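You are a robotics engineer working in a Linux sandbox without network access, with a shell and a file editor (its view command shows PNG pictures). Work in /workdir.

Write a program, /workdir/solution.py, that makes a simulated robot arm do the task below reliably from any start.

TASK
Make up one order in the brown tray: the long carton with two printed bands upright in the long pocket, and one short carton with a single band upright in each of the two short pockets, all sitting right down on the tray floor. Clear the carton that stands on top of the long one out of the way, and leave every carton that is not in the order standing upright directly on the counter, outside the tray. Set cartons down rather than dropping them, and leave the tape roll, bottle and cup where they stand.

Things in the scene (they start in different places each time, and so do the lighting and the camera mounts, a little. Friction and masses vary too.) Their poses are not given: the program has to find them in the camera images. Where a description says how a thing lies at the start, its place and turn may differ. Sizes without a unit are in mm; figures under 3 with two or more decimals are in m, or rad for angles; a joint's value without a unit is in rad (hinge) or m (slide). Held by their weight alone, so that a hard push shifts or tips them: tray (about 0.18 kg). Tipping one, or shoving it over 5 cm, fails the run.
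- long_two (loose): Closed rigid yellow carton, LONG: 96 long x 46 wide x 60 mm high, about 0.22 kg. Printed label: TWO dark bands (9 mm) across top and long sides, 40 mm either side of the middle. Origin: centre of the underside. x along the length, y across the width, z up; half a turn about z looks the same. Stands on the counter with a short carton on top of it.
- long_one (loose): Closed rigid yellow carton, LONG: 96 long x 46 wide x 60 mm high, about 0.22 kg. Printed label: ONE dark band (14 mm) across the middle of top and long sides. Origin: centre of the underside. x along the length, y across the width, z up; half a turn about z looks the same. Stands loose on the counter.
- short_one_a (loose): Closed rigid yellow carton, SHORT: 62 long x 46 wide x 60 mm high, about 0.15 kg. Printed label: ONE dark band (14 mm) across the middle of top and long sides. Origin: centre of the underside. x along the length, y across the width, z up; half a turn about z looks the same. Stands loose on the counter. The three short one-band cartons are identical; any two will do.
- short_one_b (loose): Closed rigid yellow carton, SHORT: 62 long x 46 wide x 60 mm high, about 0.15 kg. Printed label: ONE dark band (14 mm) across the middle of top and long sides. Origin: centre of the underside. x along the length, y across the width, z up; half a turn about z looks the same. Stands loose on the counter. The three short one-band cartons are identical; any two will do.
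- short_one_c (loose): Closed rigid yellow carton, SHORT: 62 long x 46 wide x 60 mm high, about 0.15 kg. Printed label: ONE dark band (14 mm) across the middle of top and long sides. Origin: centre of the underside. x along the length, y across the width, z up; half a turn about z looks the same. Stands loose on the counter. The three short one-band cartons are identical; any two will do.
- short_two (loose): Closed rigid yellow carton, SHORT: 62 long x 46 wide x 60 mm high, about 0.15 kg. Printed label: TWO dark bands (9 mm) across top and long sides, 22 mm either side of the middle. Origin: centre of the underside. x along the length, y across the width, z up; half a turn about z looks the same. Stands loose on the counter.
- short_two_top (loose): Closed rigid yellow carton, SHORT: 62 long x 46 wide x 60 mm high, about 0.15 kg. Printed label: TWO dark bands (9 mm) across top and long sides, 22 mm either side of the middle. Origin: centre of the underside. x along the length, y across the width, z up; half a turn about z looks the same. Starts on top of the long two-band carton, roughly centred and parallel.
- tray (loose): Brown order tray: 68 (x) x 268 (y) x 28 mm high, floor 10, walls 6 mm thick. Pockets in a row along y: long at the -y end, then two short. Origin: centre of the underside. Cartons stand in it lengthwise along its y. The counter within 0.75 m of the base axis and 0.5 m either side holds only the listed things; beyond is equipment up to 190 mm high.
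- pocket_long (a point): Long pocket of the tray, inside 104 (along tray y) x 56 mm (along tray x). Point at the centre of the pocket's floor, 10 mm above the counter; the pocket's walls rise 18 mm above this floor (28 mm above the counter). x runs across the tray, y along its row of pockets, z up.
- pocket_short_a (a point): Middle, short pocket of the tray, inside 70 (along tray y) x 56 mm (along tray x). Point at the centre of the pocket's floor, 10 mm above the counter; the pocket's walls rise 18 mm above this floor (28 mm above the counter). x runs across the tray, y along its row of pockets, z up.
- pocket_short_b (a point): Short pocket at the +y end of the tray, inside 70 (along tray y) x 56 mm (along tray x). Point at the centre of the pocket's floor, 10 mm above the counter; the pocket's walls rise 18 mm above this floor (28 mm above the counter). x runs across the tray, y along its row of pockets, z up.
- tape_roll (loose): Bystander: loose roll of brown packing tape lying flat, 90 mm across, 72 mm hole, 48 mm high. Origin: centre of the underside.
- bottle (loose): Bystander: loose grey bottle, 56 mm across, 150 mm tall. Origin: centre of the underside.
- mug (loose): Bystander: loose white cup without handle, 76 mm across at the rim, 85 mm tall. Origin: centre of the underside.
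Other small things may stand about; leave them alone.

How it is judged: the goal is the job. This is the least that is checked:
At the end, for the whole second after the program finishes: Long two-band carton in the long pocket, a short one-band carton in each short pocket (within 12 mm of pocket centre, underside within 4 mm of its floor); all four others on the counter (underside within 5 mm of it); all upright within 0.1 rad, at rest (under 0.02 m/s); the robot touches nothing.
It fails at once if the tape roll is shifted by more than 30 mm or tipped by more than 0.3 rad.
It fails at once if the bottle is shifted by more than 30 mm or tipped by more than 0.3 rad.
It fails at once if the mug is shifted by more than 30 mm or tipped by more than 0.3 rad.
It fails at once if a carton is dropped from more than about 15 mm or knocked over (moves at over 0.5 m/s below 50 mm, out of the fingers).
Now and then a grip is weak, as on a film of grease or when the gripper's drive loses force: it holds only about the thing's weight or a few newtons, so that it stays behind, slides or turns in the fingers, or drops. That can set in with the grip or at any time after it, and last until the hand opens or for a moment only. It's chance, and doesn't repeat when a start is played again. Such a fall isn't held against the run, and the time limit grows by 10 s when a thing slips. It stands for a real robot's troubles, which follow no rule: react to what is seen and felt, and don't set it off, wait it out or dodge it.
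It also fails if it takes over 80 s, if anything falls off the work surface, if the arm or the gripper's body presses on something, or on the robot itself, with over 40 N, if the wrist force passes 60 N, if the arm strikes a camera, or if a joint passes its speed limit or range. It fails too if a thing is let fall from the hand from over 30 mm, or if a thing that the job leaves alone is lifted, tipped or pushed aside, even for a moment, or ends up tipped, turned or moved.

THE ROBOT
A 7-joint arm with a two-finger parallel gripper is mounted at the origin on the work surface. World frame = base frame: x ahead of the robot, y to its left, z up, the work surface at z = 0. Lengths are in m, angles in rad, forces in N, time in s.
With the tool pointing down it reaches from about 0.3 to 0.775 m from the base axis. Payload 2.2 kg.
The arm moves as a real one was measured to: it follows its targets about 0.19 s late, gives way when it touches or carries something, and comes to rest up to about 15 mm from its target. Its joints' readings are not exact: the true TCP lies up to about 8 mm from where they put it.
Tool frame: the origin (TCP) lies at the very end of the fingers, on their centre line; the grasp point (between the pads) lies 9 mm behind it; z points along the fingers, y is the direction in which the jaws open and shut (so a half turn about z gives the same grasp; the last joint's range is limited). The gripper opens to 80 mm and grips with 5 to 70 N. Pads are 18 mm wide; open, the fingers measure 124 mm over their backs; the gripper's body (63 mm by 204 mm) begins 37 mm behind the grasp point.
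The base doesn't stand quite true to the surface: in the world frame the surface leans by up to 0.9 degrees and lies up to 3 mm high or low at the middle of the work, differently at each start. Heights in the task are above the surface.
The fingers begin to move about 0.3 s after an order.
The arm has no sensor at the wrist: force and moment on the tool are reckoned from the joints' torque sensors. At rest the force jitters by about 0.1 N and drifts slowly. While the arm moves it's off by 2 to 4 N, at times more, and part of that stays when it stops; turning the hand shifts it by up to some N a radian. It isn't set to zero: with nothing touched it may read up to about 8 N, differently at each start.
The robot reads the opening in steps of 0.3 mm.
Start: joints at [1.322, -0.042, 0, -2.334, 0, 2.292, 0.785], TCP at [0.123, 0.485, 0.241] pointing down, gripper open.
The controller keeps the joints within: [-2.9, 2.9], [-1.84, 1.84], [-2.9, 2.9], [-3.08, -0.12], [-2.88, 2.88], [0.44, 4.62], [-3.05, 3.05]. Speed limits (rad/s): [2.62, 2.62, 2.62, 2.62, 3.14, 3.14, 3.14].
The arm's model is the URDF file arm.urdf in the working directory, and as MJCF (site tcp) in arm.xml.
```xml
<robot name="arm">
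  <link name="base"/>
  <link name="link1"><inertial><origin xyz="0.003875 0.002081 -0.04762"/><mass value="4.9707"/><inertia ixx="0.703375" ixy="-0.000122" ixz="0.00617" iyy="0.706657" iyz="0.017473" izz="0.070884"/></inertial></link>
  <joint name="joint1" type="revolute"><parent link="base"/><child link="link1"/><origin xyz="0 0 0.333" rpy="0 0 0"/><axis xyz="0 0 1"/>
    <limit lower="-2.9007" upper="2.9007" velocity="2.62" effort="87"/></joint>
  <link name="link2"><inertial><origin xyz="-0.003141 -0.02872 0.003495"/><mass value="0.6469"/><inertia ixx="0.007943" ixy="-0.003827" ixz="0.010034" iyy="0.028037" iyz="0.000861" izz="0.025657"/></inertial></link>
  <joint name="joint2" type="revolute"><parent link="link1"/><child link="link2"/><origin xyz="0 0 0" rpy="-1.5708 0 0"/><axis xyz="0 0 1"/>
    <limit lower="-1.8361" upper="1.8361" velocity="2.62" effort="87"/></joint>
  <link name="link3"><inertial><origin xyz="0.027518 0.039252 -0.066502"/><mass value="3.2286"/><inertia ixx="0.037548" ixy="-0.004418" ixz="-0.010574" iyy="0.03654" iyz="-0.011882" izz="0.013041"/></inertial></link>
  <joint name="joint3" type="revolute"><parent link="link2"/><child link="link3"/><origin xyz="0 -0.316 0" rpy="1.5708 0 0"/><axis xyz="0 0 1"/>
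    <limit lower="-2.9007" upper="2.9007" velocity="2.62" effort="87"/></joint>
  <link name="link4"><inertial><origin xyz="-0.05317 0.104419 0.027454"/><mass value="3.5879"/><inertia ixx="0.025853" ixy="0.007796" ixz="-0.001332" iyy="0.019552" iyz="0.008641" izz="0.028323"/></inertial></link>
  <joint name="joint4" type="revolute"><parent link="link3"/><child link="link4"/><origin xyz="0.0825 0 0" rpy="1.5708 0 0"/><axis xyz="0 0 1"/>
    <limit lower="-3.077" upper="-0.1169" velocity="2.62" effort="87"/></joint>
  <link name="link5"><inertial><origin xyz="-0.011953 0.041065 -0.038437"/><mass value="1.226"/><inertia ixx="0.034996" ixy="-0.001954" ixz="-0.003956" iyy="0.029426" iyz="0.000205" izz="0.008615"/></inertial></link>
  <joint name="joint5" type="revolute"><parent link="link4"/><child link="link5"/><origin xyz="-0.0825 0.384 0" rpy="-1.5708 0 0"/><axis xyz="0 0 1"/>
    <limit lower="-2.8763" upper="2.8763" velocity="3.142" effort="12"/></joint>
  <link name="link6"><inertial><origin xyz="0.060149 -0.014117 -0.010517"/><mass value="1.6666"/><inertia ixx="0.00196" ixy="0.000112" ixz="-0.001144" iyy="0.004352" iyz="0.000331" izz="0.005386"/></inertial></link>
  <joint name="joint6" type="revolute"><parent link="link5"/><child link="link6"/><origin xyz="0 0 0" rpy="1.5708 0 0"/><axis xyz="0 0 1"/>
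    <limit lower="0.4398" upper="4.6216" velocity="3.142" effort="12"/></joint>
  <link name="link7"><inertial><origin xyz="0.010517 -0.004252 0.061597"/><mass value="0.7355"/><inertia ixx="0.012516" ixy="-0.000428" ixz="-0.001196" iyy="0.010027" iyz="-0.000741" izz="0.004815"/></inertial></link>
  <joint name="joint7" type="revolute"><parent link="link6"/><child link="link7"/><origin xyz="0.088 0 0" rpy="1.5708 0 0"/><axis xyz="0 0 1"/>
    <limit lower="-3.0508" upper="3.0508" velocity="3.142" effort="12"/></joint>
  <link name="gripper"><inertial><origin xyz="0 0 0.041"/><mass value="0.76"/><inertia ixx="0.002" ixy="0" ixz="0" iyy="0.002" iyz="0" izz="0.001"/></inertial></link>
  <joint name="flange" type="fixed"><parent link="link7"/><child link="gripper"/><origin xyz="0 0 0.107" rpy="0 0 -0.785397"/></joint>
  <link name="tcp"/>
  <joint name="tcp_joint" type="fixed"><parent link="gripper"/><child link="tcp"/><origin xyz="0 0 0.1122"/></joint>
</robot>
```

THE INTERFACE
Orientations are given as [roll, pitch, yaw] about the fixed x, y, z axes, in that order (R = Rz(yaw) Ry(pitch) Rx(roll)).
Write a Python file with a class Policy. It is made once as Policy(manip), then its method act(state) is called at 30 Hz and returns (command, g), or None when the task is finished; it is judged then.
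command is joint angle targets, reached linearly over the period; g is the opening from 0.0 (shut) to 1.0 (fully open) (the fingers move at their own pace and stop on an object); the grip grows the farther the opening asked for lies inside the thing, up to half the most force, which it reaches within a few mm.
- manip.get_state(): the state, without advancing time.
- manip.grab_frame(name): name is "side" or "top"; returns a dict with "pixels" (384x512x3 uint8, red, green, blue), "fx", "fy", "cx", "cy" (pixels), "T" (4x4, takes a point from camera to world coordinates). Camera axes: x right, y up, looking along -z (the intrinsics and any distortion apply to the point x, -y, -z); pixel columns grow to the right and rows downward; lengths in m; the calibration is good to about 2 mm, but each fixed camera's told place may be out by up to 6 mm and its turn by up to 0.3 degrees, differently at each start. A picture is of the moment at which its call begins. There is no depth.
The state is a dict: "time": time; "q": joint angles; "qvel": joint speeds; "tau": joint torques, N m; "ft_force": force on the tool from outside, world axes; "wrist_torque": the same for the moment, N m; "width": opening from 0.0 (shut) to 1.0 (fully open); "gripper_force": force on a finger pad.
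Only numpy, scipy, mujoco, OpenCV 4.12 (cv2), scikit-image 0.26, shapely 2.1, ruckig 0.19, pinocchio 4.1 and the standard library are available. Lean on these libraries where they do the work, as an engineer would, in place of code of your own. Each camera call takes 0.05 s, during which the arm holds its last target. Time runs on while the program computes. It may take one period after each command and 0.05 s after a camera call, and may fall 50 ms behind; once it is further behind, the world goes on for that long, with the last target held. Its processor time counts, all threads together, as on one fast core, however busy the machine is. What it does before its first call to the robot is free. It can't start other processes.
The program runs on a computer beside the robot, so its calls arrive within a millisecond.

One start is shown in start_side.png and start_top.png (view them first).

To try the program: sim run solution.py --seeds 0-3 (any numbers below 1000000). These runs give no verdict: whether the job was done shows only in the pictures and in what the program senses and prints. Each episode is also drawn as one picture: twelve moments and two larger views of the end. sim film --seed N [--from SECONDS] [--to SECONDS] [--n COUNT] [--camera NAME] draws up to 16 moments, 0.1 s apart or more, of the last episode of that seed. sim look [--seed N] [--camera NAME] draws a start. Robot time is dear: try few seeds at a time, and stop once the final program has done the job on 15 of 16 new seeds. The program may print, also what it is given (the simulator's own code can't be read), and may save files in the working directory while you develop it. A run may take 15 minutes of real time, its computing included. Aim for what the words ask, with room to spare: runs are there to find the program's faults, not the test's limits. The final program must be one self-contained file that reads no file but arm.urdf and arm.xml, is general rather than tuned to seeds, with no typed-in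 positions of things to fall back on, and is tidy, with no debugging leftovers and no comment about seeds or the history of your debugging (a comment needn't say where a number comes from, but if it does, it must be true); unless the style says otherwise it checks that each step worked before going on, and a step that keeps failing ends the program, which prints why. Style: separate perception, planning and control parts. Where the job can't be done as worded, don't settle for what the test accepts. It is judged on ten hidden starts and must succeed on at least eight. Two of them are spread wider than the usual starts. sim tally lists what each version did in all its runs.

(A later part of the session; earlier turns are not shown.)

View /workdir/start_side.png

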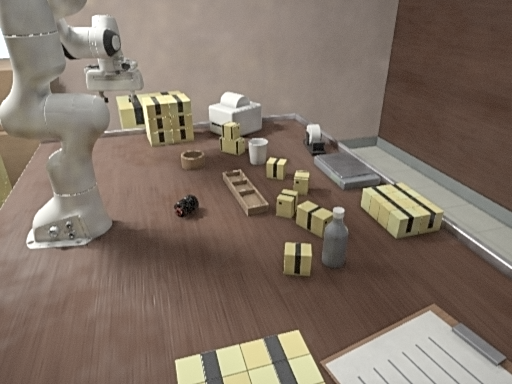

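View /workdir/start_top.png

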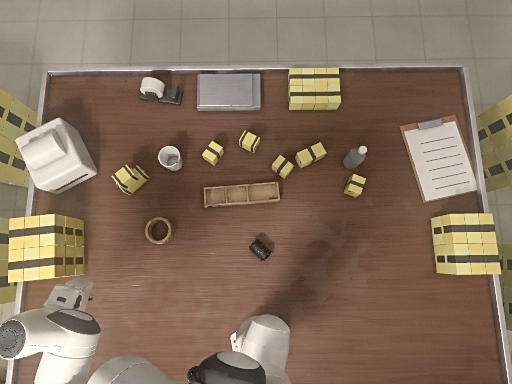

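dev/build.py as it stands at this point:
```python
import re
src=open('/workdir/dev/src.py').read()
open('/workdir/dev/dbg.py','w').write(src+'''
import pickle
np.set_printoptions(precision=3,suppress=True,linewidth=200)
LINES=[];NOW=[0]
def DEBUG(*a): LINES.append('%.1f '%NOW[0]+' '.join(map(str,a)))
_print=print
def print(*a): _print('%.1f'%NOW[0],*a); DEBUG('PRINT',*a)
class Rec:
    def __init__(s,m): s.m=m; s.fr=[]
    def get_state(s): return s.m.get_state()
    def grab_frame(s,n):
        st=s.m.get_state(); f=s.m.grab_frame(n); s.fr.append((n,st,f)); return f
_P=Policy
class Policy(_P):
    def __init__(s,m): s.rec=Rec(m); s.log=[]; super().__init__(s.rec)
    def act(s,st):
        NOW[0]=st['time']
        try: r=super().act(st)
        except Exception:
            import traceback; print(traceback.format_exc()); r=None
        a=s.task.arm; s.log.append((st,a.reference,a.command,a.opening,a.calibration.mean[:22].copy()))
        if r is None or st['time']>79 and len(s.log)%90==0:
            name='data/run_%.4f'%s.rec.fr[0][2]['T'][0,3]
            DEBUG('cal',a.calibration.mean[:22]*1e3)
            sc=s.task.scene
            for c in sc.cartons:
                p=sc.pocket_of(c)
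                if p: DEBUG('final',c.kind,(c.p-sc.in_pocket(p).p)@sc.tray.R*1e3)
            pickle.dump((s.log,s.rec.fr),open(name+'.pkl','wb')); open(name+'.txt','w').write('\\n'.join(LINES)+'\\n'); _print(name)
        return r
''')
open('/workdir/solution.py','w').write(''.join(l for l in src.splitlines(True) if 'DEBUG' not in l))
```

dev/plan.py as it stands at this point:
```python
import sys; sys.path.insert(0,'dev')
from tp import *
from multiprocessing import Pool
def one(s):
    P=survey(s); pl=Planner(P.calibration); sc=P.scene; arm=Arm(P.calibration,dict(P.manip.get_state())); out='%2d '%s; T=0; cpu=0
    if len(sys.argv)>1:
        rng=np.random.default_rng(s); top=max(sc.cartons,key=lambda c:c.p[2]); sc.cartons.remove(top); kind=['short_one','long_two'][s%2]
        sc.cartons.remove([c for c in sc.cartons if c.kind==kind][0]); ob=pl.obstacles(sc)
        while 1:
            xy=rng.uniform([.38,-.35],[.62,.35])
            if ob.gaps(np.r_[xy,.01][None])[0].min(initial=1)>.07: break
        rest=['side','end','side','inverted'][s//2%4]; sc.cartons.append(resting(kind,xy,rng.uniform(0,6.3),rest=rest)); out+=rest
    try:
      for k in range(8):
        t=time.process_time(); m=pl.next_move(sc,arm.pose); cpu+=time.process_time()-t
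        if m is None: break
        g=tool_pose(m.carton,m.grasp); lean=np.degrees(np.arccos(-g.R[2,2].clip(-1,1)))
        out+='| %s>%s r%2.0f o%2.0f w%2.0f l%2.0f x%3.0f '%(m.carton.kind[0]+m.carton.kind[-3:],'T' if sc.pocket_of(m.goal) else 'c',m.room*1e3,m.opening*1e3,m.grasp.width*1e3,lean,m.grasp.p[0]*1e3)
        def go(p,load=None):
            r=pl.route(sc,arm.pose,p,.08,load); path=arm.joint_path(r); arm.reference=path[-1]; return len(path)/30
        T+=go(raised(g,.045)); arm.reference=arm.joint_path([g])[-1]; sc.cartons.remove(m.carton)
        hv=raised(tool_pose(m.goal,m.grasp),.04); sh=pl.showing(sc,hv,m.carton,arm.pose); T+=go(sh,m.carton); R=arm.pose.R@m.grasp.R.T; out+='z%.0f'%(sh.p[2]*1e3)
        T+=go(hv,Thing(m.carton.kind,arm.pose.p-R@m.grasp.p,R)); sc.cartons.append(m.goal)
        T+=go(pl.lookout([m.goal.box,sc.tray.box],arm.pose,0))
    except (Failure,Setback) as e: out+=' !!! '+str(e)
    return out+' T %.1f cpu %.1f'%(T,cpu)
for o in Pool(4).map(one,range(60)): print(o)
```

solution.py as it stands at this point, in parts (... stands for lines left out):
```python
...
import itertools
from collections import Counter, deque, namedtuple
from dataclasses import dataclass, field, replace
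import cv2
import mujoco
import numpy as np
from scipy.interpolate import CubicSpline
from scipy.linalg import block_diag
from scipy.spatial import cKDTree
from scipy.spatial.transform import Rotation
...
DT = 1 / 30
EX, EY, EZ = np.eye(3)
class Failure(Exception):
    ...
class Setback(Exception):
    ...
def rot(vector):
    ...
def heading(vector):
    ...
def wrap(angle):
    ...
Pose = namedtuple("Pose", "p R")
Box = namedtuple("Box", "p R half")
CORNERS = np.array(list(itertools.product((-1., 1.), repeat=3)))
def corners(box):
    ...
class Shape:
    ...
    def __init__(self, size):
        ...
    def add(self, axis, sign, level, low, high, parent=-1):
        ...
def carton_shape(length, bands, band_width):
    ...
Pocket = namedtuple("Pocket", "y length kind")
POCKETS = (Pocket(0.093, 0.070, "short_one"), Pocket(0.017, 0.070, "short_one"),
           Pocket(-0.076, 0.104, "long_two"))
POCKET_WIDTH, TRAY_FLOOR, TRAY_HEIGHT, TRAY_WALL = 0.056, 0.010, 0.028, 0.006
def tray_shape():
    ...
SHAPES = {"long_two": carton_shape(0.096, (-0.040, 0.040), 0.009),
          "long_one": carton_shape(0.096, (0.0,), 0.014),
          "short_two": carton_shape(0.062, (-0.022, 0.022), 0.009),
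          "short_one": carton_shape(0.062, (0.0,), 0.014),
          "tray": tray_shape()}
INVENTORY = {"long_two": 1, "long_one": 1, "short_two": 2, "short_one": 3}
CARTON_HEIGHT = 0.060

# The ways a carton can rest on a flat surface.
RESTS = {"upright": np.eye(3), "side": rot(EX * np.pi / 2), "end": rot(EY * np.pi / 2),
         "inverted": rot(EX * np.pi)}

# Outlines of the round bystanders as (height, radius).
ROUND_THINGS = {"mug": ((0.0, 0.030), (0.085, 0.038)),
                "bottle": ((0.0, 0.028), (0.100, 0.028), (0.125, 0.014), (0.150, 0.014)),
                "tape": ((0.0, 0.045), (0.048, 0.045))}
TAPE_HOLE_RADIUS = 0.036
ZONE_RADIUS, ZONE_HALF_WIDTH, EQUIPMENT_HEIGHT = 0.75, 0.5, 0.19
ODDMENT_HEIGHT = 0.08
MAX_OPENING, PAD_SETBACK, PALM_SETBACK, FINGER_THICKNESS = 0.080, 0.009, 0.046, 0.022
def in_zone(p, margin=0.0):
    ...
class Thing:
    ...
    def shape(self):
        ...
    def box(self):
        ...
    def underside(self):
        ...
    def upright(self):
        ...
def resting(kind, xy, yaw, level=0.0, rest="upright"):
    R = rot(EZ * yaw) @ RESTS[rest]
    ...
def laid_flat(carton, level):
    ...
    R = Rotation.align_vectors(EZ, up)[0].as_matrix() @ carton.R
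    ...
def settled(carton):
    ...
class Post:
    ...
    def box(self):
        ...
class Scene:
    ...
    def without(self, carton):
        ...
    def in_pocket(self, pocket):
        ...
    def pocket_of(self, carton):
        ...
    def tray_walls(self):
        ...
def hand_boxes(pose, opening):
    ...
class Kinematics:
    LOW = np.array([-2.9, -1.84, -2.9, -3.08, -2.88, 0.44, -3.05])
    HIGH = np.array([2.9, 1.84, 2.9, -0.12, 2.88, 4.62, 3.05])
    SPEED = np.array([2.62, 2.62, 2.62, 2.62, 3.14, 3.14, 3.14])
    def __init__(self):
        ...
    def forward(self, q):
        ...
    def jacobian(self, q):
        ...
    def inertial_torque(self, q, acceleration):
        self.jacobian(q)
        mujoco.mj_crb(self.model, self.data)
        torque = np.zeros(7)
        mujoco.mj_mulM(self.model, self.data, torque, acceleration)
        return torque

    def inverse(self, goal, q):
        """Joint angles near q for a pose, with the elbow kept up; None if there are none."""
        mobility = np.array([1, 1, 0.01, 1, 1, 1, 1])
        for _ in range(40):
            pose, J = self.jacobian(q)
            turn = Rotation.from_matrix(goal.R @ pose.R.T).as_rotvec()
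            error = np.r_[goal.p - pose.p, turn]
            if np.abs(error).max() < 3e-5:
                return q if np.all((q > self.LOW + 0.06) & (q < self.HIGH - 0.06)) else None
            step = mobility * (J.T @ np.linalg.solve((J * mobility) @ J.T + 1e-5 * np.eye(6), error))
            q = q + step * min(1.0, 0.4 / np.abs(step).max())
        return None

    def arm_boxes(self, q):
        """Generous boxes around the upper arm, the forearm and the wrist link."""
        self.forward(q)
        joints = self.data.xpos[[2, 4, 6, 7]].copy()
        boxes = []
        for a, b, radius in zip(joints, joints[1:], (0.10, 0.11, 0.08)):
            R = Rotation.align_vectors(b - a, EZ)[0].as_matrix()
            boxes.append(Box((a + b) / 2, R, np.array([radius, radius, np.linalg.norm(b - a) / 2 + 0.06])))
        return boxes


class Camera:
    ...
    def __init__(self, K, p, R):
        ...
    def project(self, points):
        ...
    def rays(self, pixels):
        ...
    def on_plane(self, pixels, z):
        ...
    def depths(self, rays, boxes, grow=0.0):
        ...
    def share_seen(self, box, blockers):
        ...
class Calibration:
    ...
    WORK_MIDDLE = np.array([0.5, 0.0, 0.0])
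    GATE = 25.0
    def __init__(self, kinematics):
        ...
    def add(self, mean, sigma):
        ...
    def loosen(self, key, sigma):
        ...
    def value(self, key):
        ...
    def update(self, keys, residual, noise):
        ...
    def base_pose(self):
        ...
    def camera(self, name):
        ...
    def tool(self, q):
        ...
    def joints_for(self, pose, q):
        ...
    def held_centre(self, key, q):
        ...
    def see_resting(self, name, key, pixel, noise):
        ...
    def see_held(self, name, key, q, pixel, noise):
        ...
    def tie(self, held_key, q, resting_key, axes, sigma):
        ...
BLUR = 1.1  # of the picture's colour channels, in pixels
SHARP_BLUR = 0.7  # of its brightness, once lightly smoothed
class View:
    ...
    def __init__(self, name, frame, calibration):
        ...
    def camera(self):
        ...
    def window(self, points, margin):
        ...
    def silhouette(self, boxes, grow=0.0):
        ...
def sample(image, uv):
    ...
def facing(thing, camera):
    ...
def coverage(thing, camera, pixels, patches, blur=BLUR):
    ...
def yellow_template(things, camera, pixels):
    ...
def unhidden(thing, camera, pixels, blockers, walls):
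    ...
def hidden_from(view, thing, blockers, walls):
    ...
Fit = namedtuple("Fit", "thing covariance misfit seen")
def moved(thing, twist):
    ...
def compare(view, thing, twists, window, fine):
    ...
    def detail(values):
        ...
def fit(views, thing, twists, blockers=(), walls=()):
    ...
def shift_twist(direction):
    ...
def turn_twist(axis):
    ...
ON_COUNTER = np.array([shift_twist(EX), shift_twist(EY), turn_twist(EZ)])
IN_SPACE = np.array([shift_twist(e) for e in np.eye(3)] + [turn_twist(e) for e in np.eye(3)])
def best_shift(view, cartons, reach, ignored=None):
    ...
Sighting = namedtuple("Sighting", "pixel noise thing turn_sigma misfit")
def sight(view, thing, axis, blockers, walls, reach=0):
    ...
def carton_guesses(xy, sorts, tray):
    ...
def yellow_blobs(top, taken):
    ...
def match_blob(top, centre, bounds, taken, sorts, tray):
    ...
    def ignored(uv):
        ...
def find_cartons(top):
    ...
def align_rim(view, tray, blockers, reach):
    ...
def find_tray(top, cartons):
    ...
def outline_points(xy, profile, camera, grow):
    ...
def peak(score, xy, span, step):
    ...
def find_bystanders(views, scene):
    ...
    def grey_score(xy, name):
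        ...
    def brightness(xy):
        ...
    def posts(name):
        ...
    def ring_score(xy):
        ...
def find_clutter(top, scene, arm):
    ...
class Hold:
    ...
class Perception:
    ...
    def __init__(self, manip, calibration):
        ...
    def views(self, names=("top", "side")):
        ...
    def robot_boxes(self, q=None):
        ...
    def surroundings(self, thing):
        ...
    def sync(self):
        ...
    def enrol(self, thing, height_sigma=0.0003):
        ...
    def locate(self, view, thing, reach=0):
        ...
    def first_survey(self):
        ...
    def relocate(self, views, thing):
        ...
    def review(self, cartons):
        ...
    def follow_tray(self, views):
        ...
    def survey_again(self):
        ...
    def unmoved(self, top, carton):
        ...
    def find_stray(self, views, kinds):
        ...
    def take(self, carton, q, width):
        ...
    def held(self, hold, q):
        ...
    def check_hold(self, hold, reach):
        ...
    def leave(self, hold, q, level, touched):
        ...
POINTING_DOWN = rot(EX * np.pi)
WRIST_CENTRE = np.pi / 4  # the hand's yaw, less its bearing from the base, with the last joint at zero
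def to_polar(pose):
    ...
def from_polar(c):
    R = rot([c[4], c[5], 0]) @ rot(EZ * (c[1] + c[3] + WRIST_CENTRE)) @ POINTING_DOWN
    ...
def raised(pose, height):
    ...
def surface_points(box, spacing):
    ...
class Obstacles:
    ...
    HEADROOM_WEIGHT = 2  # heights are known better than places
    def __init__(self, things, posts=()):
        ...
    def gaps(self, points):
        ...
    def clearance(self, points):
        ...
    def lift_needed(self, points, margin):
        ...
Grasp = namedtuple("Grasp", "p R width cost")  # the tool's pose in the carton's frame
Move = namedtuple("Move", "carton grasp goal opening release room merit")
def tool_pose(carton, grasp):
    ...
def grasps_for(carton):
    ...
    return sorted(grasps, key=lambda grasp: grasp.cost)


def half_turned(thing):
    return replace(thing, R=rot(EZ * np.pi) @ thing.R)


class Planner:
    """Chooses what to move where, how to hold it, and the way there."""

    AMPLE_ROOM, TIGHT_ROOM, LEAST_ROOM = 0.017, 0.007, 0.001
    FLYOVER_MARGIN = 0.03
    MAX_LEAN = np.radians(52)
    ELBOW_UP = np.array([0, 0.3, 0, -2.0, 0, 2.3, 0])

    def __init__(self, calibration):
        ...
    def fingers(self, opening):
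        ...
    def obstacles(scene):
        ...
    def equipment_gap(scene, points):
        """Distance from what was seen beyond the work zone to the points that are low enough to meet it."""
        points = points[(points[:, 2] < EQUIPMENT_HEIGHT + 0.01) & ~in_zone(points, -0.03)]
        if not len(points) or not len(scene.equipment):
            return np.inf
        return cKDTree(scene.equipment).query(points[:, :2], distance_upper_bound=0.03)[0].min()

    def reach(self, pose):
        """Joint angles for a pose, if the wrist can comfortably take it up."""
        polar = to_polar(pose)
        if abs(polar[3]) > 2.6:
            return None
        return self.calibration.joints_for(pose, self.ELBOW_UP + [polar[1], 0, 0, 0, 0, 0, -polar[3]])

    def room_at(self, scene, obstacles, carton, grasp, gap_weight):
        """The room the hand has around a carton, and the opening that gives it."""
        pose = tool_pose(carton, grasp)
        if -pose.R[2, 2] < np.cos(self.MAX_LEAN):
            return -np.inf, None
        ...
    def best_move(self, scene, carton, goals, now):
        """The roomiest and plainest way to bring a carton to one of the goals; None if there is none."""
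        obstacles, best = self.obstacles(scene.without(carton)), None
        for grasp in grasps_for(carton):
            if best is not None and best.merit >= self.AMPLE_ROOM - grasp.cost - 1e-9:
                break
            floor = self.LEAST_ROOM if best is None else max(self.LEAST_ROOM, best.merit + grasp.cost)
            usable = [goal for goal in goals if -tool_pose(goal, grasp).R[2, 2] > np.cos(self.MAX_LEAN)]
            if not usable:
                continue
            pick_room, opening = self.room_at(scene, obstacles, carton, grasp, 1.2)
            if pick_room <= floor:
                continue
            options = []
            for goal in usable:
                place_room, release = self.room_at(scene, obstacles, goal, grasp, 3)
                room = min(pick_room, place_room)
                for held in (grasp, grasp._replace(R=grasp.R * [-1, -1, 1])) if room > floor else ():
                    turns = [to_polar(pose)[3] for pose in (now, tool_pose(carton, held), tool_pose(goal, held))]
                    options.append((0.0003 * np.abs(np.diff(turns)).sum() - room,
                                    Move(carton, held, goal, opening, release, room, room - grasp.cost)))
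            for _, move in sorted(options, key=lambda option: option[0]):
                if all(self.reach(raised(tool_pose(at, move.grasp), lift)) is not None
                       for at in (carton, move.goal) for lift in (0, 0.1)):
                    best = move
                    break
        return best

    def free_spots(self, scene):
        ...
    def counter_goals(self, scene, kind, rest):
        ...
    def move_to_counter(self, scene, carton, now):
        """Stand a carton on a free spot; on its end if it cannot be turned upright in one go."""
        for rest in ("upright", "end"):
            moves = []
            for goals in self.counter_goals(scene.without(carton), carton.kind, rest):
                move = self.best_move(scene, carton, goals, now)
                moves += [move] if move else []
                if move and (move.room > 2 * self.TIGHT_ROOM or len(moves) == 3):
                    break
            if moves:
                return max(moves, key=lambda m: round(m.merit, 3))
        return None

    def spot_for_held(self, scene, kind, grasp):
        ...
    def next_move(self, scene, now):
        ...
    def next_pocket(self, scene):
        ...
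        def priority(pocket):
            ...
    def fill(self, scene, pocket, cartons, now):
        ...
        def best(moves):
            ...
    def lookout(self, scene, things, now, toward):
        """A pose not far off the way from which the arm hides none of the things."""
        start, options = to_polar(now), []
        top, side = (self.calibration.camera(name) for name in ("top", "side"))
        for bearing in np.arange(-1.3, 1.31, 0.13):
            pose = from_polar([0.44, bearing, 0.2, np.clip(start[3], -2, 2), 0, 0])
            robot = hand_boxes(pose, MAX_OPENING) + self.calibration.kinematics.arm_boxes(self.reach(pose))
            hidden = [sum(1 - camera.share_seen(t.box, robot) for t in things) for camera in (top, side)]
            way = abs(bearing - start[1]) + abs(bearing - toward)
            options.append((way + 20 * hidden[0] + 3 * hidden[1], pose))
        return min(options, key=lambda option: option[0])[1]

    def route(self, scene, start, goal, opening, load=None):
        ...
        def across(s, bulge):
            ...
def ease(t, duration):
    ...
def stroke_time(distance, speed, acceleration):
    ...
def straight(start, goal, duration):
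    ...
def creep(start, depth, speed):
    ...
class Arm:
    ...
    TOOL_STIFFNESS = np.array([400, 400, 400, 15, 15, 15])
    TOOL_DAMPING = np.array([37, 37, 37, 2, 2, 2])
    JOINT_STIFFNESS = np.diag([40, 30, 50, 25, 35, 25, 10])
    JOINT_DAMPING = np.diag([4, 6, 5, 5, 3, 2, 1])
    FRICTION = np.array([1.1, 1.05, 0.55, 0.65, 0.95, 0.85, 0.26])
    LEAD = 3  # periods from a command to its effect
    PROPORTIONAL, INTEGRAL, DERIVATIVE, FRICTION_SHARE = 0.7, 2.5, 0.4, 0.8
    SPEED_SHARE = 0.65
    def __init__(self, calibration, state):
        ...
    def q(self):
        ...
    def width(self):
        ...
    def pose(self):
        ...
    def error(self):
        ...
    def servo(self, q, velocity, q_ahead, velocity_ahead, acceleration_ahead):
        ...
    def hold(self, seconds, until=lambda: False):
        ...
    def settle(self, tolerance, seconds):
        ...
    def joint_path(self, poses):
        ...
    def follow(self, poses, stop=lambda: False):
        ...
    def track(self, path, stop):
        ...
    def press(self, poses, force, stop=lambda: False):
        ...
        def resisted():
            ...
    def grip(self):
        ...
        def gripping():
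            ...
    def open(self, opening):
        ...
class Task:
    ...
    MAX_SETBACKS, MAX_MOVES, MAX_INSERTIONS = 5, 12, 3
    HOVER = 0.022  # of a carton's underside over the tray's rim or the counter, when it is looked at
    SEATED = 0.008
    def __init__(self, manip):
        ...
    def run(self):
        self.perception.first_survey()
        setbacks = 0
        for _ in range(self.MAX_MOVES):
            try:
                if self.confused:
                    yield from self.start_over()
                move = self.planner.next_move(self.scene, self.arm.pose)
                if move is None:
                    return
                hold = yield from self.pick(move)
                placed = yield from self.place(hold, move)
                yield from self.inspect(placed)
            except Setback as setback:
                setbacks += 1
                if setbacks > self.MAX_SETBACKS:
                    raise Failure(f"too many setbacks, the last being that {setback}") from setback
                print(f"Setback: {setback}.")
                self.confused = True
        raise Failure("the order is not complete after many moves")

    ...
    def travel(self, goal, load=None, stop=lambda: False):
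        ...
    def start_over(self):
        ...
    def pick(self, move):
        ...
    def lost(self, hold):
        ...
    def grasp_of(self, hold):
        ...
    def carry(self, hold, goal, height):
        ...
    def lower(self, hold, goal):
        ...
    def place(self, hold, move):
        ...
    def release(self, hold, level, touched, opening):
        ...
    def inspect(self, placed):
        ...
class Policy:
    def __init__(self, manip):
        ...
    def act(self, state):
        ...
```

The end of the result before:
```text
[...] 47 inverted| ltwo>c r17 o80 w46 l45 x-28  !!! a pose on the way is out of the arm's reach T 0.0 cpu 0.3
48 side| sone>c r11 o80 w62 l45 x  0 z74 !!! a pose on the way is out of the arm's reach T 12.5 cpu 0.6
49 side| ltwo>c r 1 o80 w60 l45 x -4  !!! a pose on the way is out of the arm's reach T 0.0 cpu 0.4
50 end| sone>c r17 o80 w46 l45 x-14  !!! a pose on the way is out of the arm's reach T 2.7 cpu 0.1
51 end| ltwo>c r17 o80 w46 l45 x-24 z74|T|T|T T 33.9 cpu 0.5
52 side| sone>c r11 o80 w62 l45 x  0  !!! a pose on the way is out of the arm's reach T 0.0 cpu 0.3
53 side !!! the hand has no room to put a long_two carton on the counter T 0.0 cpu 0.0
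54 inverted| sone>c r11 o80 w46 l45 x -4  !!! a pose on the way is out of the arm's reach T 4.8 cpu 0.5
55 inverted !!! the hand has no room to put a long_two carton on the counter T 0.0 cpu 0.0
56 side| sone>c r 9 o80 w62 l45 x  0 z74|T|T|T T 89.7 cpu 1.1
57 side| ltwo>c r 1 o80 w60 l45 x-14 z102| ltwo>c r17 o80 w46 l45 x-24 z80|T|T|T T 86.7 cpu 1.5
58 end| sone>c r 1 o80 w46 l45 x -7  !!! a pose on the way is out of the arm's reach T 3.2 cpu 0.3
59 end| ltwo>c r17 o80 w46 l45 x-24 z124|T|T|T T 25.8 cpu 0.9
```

```bash
cd /workdir; cat > dev/ed.py <<'E'
s=open('/workdir/dev/src.py').read()
def rep(a,b):
    global s
    assert s.count(a)==1,(s.count(a),a)
    s=s.replace(a,b)
def between(a,b,new):
    global s
    i=s.index(a); j=s.index(b,i); s=s[:i]+new+s[j:]
def save(): open('/workdir/dev/src.py','w').write(s)
E
python - <<'E'
import sys; sys.path.insert(0,'dev')
from ed import *
between("    def inverse(self","    def arm_boxes",'''    def inverse(self, goal, q):
        """Joint angles near q for a pose, easing any twist out of the elbow and forearm; None if there are none."""
        twisting = np.array([0, 0, 1, 0, 1, 0, 0])
        mobility = np.where(twisting, 0.1, 1.0)
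        wish = np.clip(-0.3 * twisting * q, -0.01, 0.01)
        for _ in range(30):
            pose, J = self.jacobian(q)
            error = np.r_[goal.p - pose.p, cv2.Rodrigues(goal.R @ pose.R.T)[0].ravel()]
            step = wish + mobility * (J.T @ np.linalg.solve((J * mobility) @ J.T + 1e-6 * np.eye(6), error - J @ wish))
            size, wish = np.abs(step).max(), np.zeros(7)
            q = q + step * min(1.0, 0.3 / (size + 1e-12))
            if size < 1e-3 and np.abs(error).max() < 1e-3:
                return q if np.all((q > self.LOW + 0.06) & (q < self.HIGH - 0.06)) else None
        return None

''')
rep('''    def reach(self, pose):
        """Joint angles for a pose, if the wrist can comfortably take it up."""
        polar = to_polar(pose)
        if abs(polar[3]) > 2.6:
            return None
        return self.calibration.joints_for(pose, self.ELBOW_UP + [polar[1], 0, 0, 0, 0, 0, -polar[3]])
''','''    def reach(self, q, *poses):
        """The joint angles after going from q through the poses in turn; None if that comes near a limit."""
        kinematics, a = self.calibration.kinematics, to_polar(self.calibration.tool(q))
        for b in map(to_polar, poses):
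            if abs(b[3]) > 2.6:
                return None
            leaning = np.abs([a[4:], b[4:]]).max() > 0.1
            for c in np.linspace(a, b, 25 if leaning else 3)[1:]:
                q = self.calibration.joints_for(from_polar(c), q)
                if q is None or np.any((q < kinematics.LOW + 0.15) | (q > kinematics.HIGH - 0.15)) or abs(q[2]) > 1.3:
                    return None
            a = b
        return q
''')
rep("    ELBOW_UP = np.array([0, 0.3, 0, -2.0, 0, 2.3, 0])\n","")
import ed,re
a=ed.s.index("class Planner"); b=ed.s.index("def ease")
body=ed.s[a:b]
body=re.sub(r"(def (best_move|move_to_counter|next_move|fill|spot_for_held|showing|lookout)\(.*?)\bnow\b",r"\1q",body)
body=re.sub(r"(self\.(best_move|move_to_counter|fill)\(.*?)\bnow\b",r"\1q",body)
ed.s=ed.s[:a]+body+ed.s[b:]
rep("obstacles, best = self.obstacles(scene.without(carton)), None","obstacles, now, best = self.obstacles(scene.without(carton)), self.calibration.tool(q), None")
rep('''                if all(self.reach(raised(tool_pose(at, move.grasp), lift)) is not None
                       for at in (carton, move.goal) for lift in (0, 0.1)):
''','''                pick, place = tool_pose(carton, move.grasp), tool_pose(move.goal, move.grasp)
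                if self.reach(q, raised(pick, 0.1), pick, raised(pick, 0.1), raised(place, 0.1), place) is not None:
''')
rep('''on its end if it cannot be turned upright in one go."""
        for rest in ("upright", "end"):''','''failing that, put it there in a way that is a step nearer to upright."""
        for rest in RESTS:''')
rep('''RESTS = {"upright": np.eye(3), "side": rot(EX * np.pi / 2), "end": rot(EY * np.pi / 2),''','''RESTS = {"upright": np.eye(3), "end": rot(EY * np.pi / 2), "side": rot(EX * np.pi / 2),''')
rep("# The ways a carton can rest on a flat surface.","# The ways a carton can rest on a flat surface, those most easily turned upright first.")
rep("def release_at(self, scene, goal, grasp, least_room):","def release_at(self, scene, goal, grasp, q, least_room):")
rep("self.reach(tool_pose(goal, grasp)) is not None else None","self.reach(q, tool_pose(goal, grasp)) is not None else None")
rep('''        for rest, least_room in itertools.product(("upright", "end", "side"),''','''        turn = to_polar(self.calibration.tool(q))[3]
        for rest, least_room in itertools.product(RESTS,''')
rep("[3] - to_polar(now)[3])):\n                    if release := self.release_at(scene, goal, grasp, least_room)","[3] - turn)):\n                    if release := self.release_at(scene, goal, grasp, q, least_room)")
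rep("        shape = self.outline(now, MAX_OPENING, load)","        now = self.calibration.tool(q)\n        shape = self.outline(now, MAX_OPENING, load)")
rep("                if self.reach(pose) is not None:","                if self.reach(q, pose, hover) is not None:")
rep("start, options = to_polar(now), []","start, options = to_polar(self.calibration.tool(q)), []")
rep('''            robot = hand_boxes(pose, MAX_OPENING) + self.calibration.kinematics.arm_boxes(self.reach(pose))
''','''            joints = ahead + [bearing, 0, 0, 0, 0, 0, 0]
            robot = hand_boxes(pose, MAX_OPENING) + self.calibration.kinematics.arm_boxes(joints)
''')
rep('''        for bearing in np.arange(-1.3, 1.31, 0.13):
            pose = from_polar([0.44, bearing, 0.2, np.clip(start[3], -2, 2), 0, 0])''','''        radius, height, turn = 0.44, 0.2, np.clip(start[3], -2, 2)
        ahead = self.calibration.joints_for(from_polar([radius, 0, height, turn, 0, 0]),
                                            np.array([0, 0, 0, -2.3, 0, 2.3, -turn]))
        for bearing in np.arange(-1.3, 1.31, 0.13):
            pose = from_polar([radius, bearing, height, turn, 0, 0])''')
rep("next_move(self.scene, self.arm.pose)","next_move(self.scene, self.arm.reference)")
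rep("lookout(boxes, arm.pose,","lookout(boxes, arm.reference,")
rep("[scene.tray]], arm.pose,","[scene.tray]], arm.reference,")
rep('''        yield from self.carry(hold, self.planner.showing(self.scene, self.hover_over(hold, goal), load, arm.pose))''','''        pose = self.planner.showing(self.scene, self.hover_over(hold, goal), load, arm.reference)
        yield from self.carry(hold, pose)''')
rep("self.grasp_of(hold), self.planner.LEAST_ROOM)","self.grasp_of(hold), self.arm.reference,\n                                                  self.planner.LEAST_ROOM)")
rep("self.grasp_of(hold), self.arm.pose)","self.grasp_of(hold), self.arm.reference)")
save()
s=open('dev/plan.py').read().replace("(sc,arm.pose)","(sc,arm.reference)").replace("m.carton,arm.pose)","m.carton,arm.reference)").replace("],arm.pose,0)","],arm.reference,0)")
s=s.replace("arm.reference=arm.joint_path([g])[-1]","arm.reference=arm.joint_path(straight(arm.pose,g,.7))[-1]")
open('dev/plan.py','w').write(s)
E
export OMP_NUM_THREADS=1; python dev/plan.py | grep -E "r [0-9]|!!!|l[1-5]|w62"; python dev/plan.py x | sed 's/| [a-z]*>T r1[0-9] o[0-9]* w46 l 0 x *-*[0-9]* z[0-9]*/|T/g'
```

```text
 2 | stwo>c r16 o80 w46 l30 x -6 z74| sone>T r17 o80 w46 l 0 x  0 z91| sone>T r17 o80 w46 l 0 x  0 z133| ltwo>T r10 o80 w46 l30 x-30 z134 T 29.5 cpu 1.7
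 4 | stwo>c r17 o80 w46 l 0 x  0 z73| ltwo>c r17 o80 w46 l 0 x  0 z73| ltwo>T r17 o80 w46 l45 x-28 z170| sone>T r17 o80 w46 l 0 x  0 z91| sone>T r17 o80 w46 l 0 x  0 z133 T 33.5 cpu 3.0
23 | stwo>c r17 o80 w46 l 0 x  0 z73| sone>T r11 o80 w62 l 0 x  0 z91| sone>T r17 o80 w46 l 0 x  0 z133| ltwo>T r17 o80 w46 l 0 x  0 z133 T 24.9 cpu 1.2
32 | stwo>c r17 o80 w46 l 0 x  0 z73| sone>T r11 o80 w62 l 0 x  0 z109| sone>T r17 o80 w46 l 0 x  0 z133| ltwo>T r13 o80 w46 l 0 x 10 z146 T 26.5 cpu 2.0
41 | stwo>c r17 o80 w46 l 0 x  0 z73| ltwo>T r17 o80 w46 l30 x-16 z150| sone>T r17 o80 w46 l 0 x  0 z91| sone>T r16 o80 w46 l15 x -8 z144 T 25.4 cpu 1.4
 0 side| sone>c r 4 o80 w62 l45 x  0 z80 !!! the hand has no room to bring a short_one carton to its pocket T 12.8 cpu 1.0
 1 side| ltwo>c r 3 o80 w60 l45 x -4  !!! a pose on the way is out of the arm's reach T 2.5 cpu 0.8
 2 end| sone>c r17 o80 w46 l45 x -7 z78|T|T| ltwo>T r10 o80 w46 l30 x-30 z134 T 31.6 cpu 1.5
 3 end| ltwo>c r17 o80 w46 l45 x-24 z74|T|T|T T 30.4 cpu 0.7
 4 side| sone>c r12 o80 w60 l45 x  6 z65| sone>c r 5 o80 w46 l45 x-20 z64| ltwo>c r15 o80 w46 l 0 x  0 z73| ltwo>T r15 o80 w46 l45 x 28 z170|T|T T 74.1 cpu 3.8
 5 side| ltwo>c r12 o80 w60 l45 x-14 z102| ltwo>c r17 o80 w46 l45 x-24 z74 !!! a pose on the way is out of the arm's reach T 18.4 cpu 2.4
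 6 inverted| sone>c r10 o80 w46 l45 x  6 z65| sone>c r 2 o80 w46 l45 x-20 z64|T|T|T T 47.0 cpu 1.8
 7 inverted| ltwo>c r16 o80 w46 l45 x-28 z116| ltwo>c r17 o80 w46 l45 x-24 z74 !!! the hand has no room to bring a short_one carton to its pocket T 34.4 cpu 0.9
 8 side| sone>c r12 o80 w60 l45 x -4 z75| sone>c r17 o80 w46 l45 x -7 z74|T|T|T T 51.8 cpu 2.6
 9 side| ltwo>c r11 o80 w60 l45 x-14 z102| ltwo>c r17 o80 w46 l45 x-24 z115|T|T|T T 78.8 cpu 3.9
10 end| sone>c r16 o80 w46 l45 x -7 z74|T|T|T T 27.6 cpu 0.9
11 end| ltwo>c r17 o80 w46 l45 x-24 z74 !!! the hand has no room to bring a short_one carton to its pocket T 11.2 cpu 1.0
12 side| sone>c r 7 o80 w62 l45 x  0 z64|T|T|T T 27.5 cpu 1.1
13 side| ltwo>c r12 o80 w60 l45 x-14 z102| ltwo>c r17 o80 w46 l45 x-24 z134|T|T|T T 41.5 cpu 2.1
14 inverted| sone>c r12 o80 w46 l45 x  6 z65 !!! the hand has no room to put a short_one carton on the counter T 12.2 cpu 1.1
15 inverted| ltwo>c r14 o80 w46 l 0 x  0 z86| ltwo>c r17 o80 w46 l45 x-28 z116| ltwo>c r16 o80 w46 l45 x-24 z84|T|T|T T 41.3 cpu 3.5
16 side| sone>c r12 o80 w60 l45 x -4 z75| sone>c r15 o80 w46 l45 x-14 z64|T|T|T T 40.6 cpu 3.2
17 side| ltwo>c r11 o80 w60 l45 x-14 z102| ltwo>c r17 o80 w46 l45 x-24 z74|T|T|T T 38.4 cpu 1.9
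18 end| sone>c r15 o80 w46 l45 x -7 z80|T|T|T T 26.6 cpu 0.6
19 end| ltwo>c r17 o80 w46 l45 x-24 z92|T|T|T T 27.5 cpu 0.9
20 side| sone>c r11 o80 w62 l45 x  0 z134|T|T|T T 37.2 cpu 5.1
21 side| ltwo>c r12 o80 w60 l 0 x  0 z59| ltwo>c r10 o80 w60 l45 x -4 z92| ltwo>c r17 o80 w46 l45 x-24 z92|T|T|T T 47.4 cpu 7.1
22 inverted| sone>c r16 o72 w46 l 0 x 10 z82| sone>c r15 o72 w46 l45 x -4 z75| sone>c r15 o72 w46 l 0 x -4 z82| sone>c r15 o72 w46 l 0 x -4 z82| sone>c r15 o72 w46 l 0 x -4 z82| sone>c r15 o72 w46 l 0 x -4 z82| sone>c r15 o72 w46 l 0 x -4 z82| sone>c r15 o72 w46 l 0 x -4 z82 T 46.4 cpu 3.6
23 inverted| ltwo>c r17 o80 w46 l45 x-14 z102| ltwo>c r17 o80 w46 l45 x-24 z74| sone>T r11 o80 w62 l 0 x  0 z91|T|T T 35.5 cpu 2.7
24 side| sone>c r 5 o80 w62 l45 x  0 z64|T|T|T T 32.4 cpu 2.5
25 side| ltwo>c r12 o80 w60 l 0 x  0 z59| ltwo>c r 8 o80 w60 l45 x-14 z102 !!! a pose on the way is out of the arm's reach T 17.0 cpu 6.8
26 end| sone>c r17 o80 w46 l45 x -7 z100 !!! the hand has no room to bring a short_one carton to its pocket T 12.3 cpu 1.7
27 end| ltwo>c r17 o80 w46 l45 x-24 z74|T|T|T T 28.0 cpu 1.0
28 side| sone>c r11 o80 w62 l45 x  0 z80|T|T|T T 31.9 cpu 1.9
29 side| ltwo>c r12 o80 w60 l45 x -4 z92| ltwo>c r17 o80 w46 l45 x-24 z74|T|T|T T 40.5 cpu 2.5
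30 inverted| sone>c r11 o80 w62 l45 x  0 z57| sone>c r 7 o80 w62 l45 x  0 z64|T|T|T T 42.6 cpu 5.2
31 inverted| ltwo>c r17 o80 w46 l 0 x  0 z123| ltwo>c r 8 o80 w46 l45 x -4 z92 !!! a pose on the way is out of the arm's reach T 14.8 cpu 1.7
32 side| sone>c r 7 o80 w62 l45 x  0 z64| sone>T r11 o80 w62 l 0 x  0 z109|T|T T 28.0 cpu 1.9
33 side| ltwo>c r11 o80 w60 l45 x-14 z102| ltwo>c r17 o80 w46 l45 x-24 z74|T|T|T T 53.1 cpu 2.1
34 end| sone>c r11 o80 w46 l45 x-14 z64|T|T|T T 28.6 cpu 1.8
35 end| ltwo>c r12 o80 w60 l 0 x-21 z109| ltwo>c r17 o80 w46 l45 x-24 z74|T|T|T T 32.9 cpu 6.9
36 side| sone>c r 8 o80 w62 l45 x  0 z54|T|T|T T 38.2 cpu 1.5
37 side| ltwo>c r10 o80 w60 l 0 x  0 z59| ltwo>c r12 o80 w60 l 0 x  0 z59| ltwo>c r12 o80 w60 l 0 x  0 z59| ltwo>c r12 o80 w60 l 0 x  0 z59| ltwo>c r12 o80 w60 l 0 x  0 z59| ltwo>c r12 o80 w60 l 0 x  0 z59| ltwo>c r12 o80 w60 l 0 x  0 z59| ltwo>c r12 o80 w60 l 0 x  0 z59 T 42.6 cpu 12.8
38 inverted| sone>c r10 o80 w46 l45 x 16 z55| sone>c r17 o80 w46 l45 x-14 z64|T|T|T T 38.0 cpu 2.3
39 inverted| ltwo>c r17 o80 w46 l 0 x  0 z73| ltwo>c r 1 o80 w46 l45 x -4 z92| ltwo>c r12 o80 w46 l45 x-31 z64|T|T|T T 45.2 cpu 12.1
40 side| sone>c r11 o80 w62 l45 x  0 z74|T|T|T T 26.2 cpu 3.6
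41 side| ltwo>c r12 o80 w60 l45 x -4 z92| ltwo>c r17 o80 w46 l 0 x-21 z109| ltwo>c r17 o80 w46 l45 x-24 z74| ltwo>T r17 o80 w46 l30 x-16 z160|T| sone>T r16 o80 w46 l15 x -8 z144 T 41.2 cpu 12.3
42 end| sone>c r17 o80 w46 l45 x -7 z74|T|T|T T 28.2 cpu 1.0
43 end| ltwo>c r17 o80 w46 l45 x-24 z92|T|T|T T 27.0 cpu 1.0
44 side| sone>c r 7 o80 w62 l45 x  0 z64 !!! the hand has no room to bring a short_one carton to its pocket T 13.1 cpu 0.8
45 side| ltwo>c r12 o80 w60 l45 x -4 z92| ltwo>c r17 o80 w46 l45 x-24 z84|T|T|T T 46.7 cpu 3.8
46 inverted| sone>c r10 o80 w46 l45 x  6 z65 !!! a pose on the way is out of the arm's reach T 13.8 cpu 1.3
47 inverted| ltwo>c r17 o80 w46 l 0 x  0 z73| ltwo>c r17 o80 w46 l45 x-28 z116| ltwo>c r17 o80 w46 l45 x-24 z74|T|T|T T 46.5 cpu 7.8
48 side| sone>c r11 o80 w62 l45 x  0 z74|T|T|T T 27.6 cpu 5.1
49 side| ltwo>c r 1 o80 w60 l45 x -4 z92| ltwo>c r17 o80 w46 l45 x-24 z92 !!! a pose on the way is out of the arm's reach T 20.5 cpu 1.6
50 end| sone>c r17 o80 w46 l45 x-14 z64|T|T|T T 30.5 cpu 0.6
51 end| ltwo>c r17 o80 w46 l45 x-24 z74|T|T|T T 33.4 cpu 1.9
52 side| sone>c r11 o80 w62 l45 x  0 z74|T|T|T T 27.7 cpu 2.0
53 side| ltwo>c r11 o80 w60 l 0 x  0 z59| ltwo>c r12 o80 w60 l45 x -4 z92| ltwo>c r17 o80 w46 l45 x-24 z74|T|T|T T 48.8 cpu 4.0
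54 inverted| sone>c r 2 o80 w46 l45 x-14  !!! a pose on the way is out of the arm's reach T 4.3 cpu 7.0
55 inverted| ltwo>c r17 o80 w46 l 0 x  0 z73| ltwo>c r17 o80 w46 l45 x-28 z116| ltwo>c r17 o80 w46 l 0 x-21 z109| ltwo>c r17 o80 w46 l45 x-24 z74|T|T|T T 49.9 cpu 5.9
56 side| sone>c r 9 o80 w62 l45 x  0 z74|T|T|T T 30.0 cpu 1.9
57 side| ltwo>c r 1 o80 w60 l45 x-14 z102| ltwo>c r17 o80 w46 l45 x-24 z80|T|T|T T 48.0 cpu 2.1
58 end| sone>c r 1 o80 w46 l45 x -7 z61|T|T|T T 27.8 cpu 1.5
59 end| ltwo>c r17 o80 w46 l45 x-24 z124|T|T|T T 25.8 cpu 1.4
```

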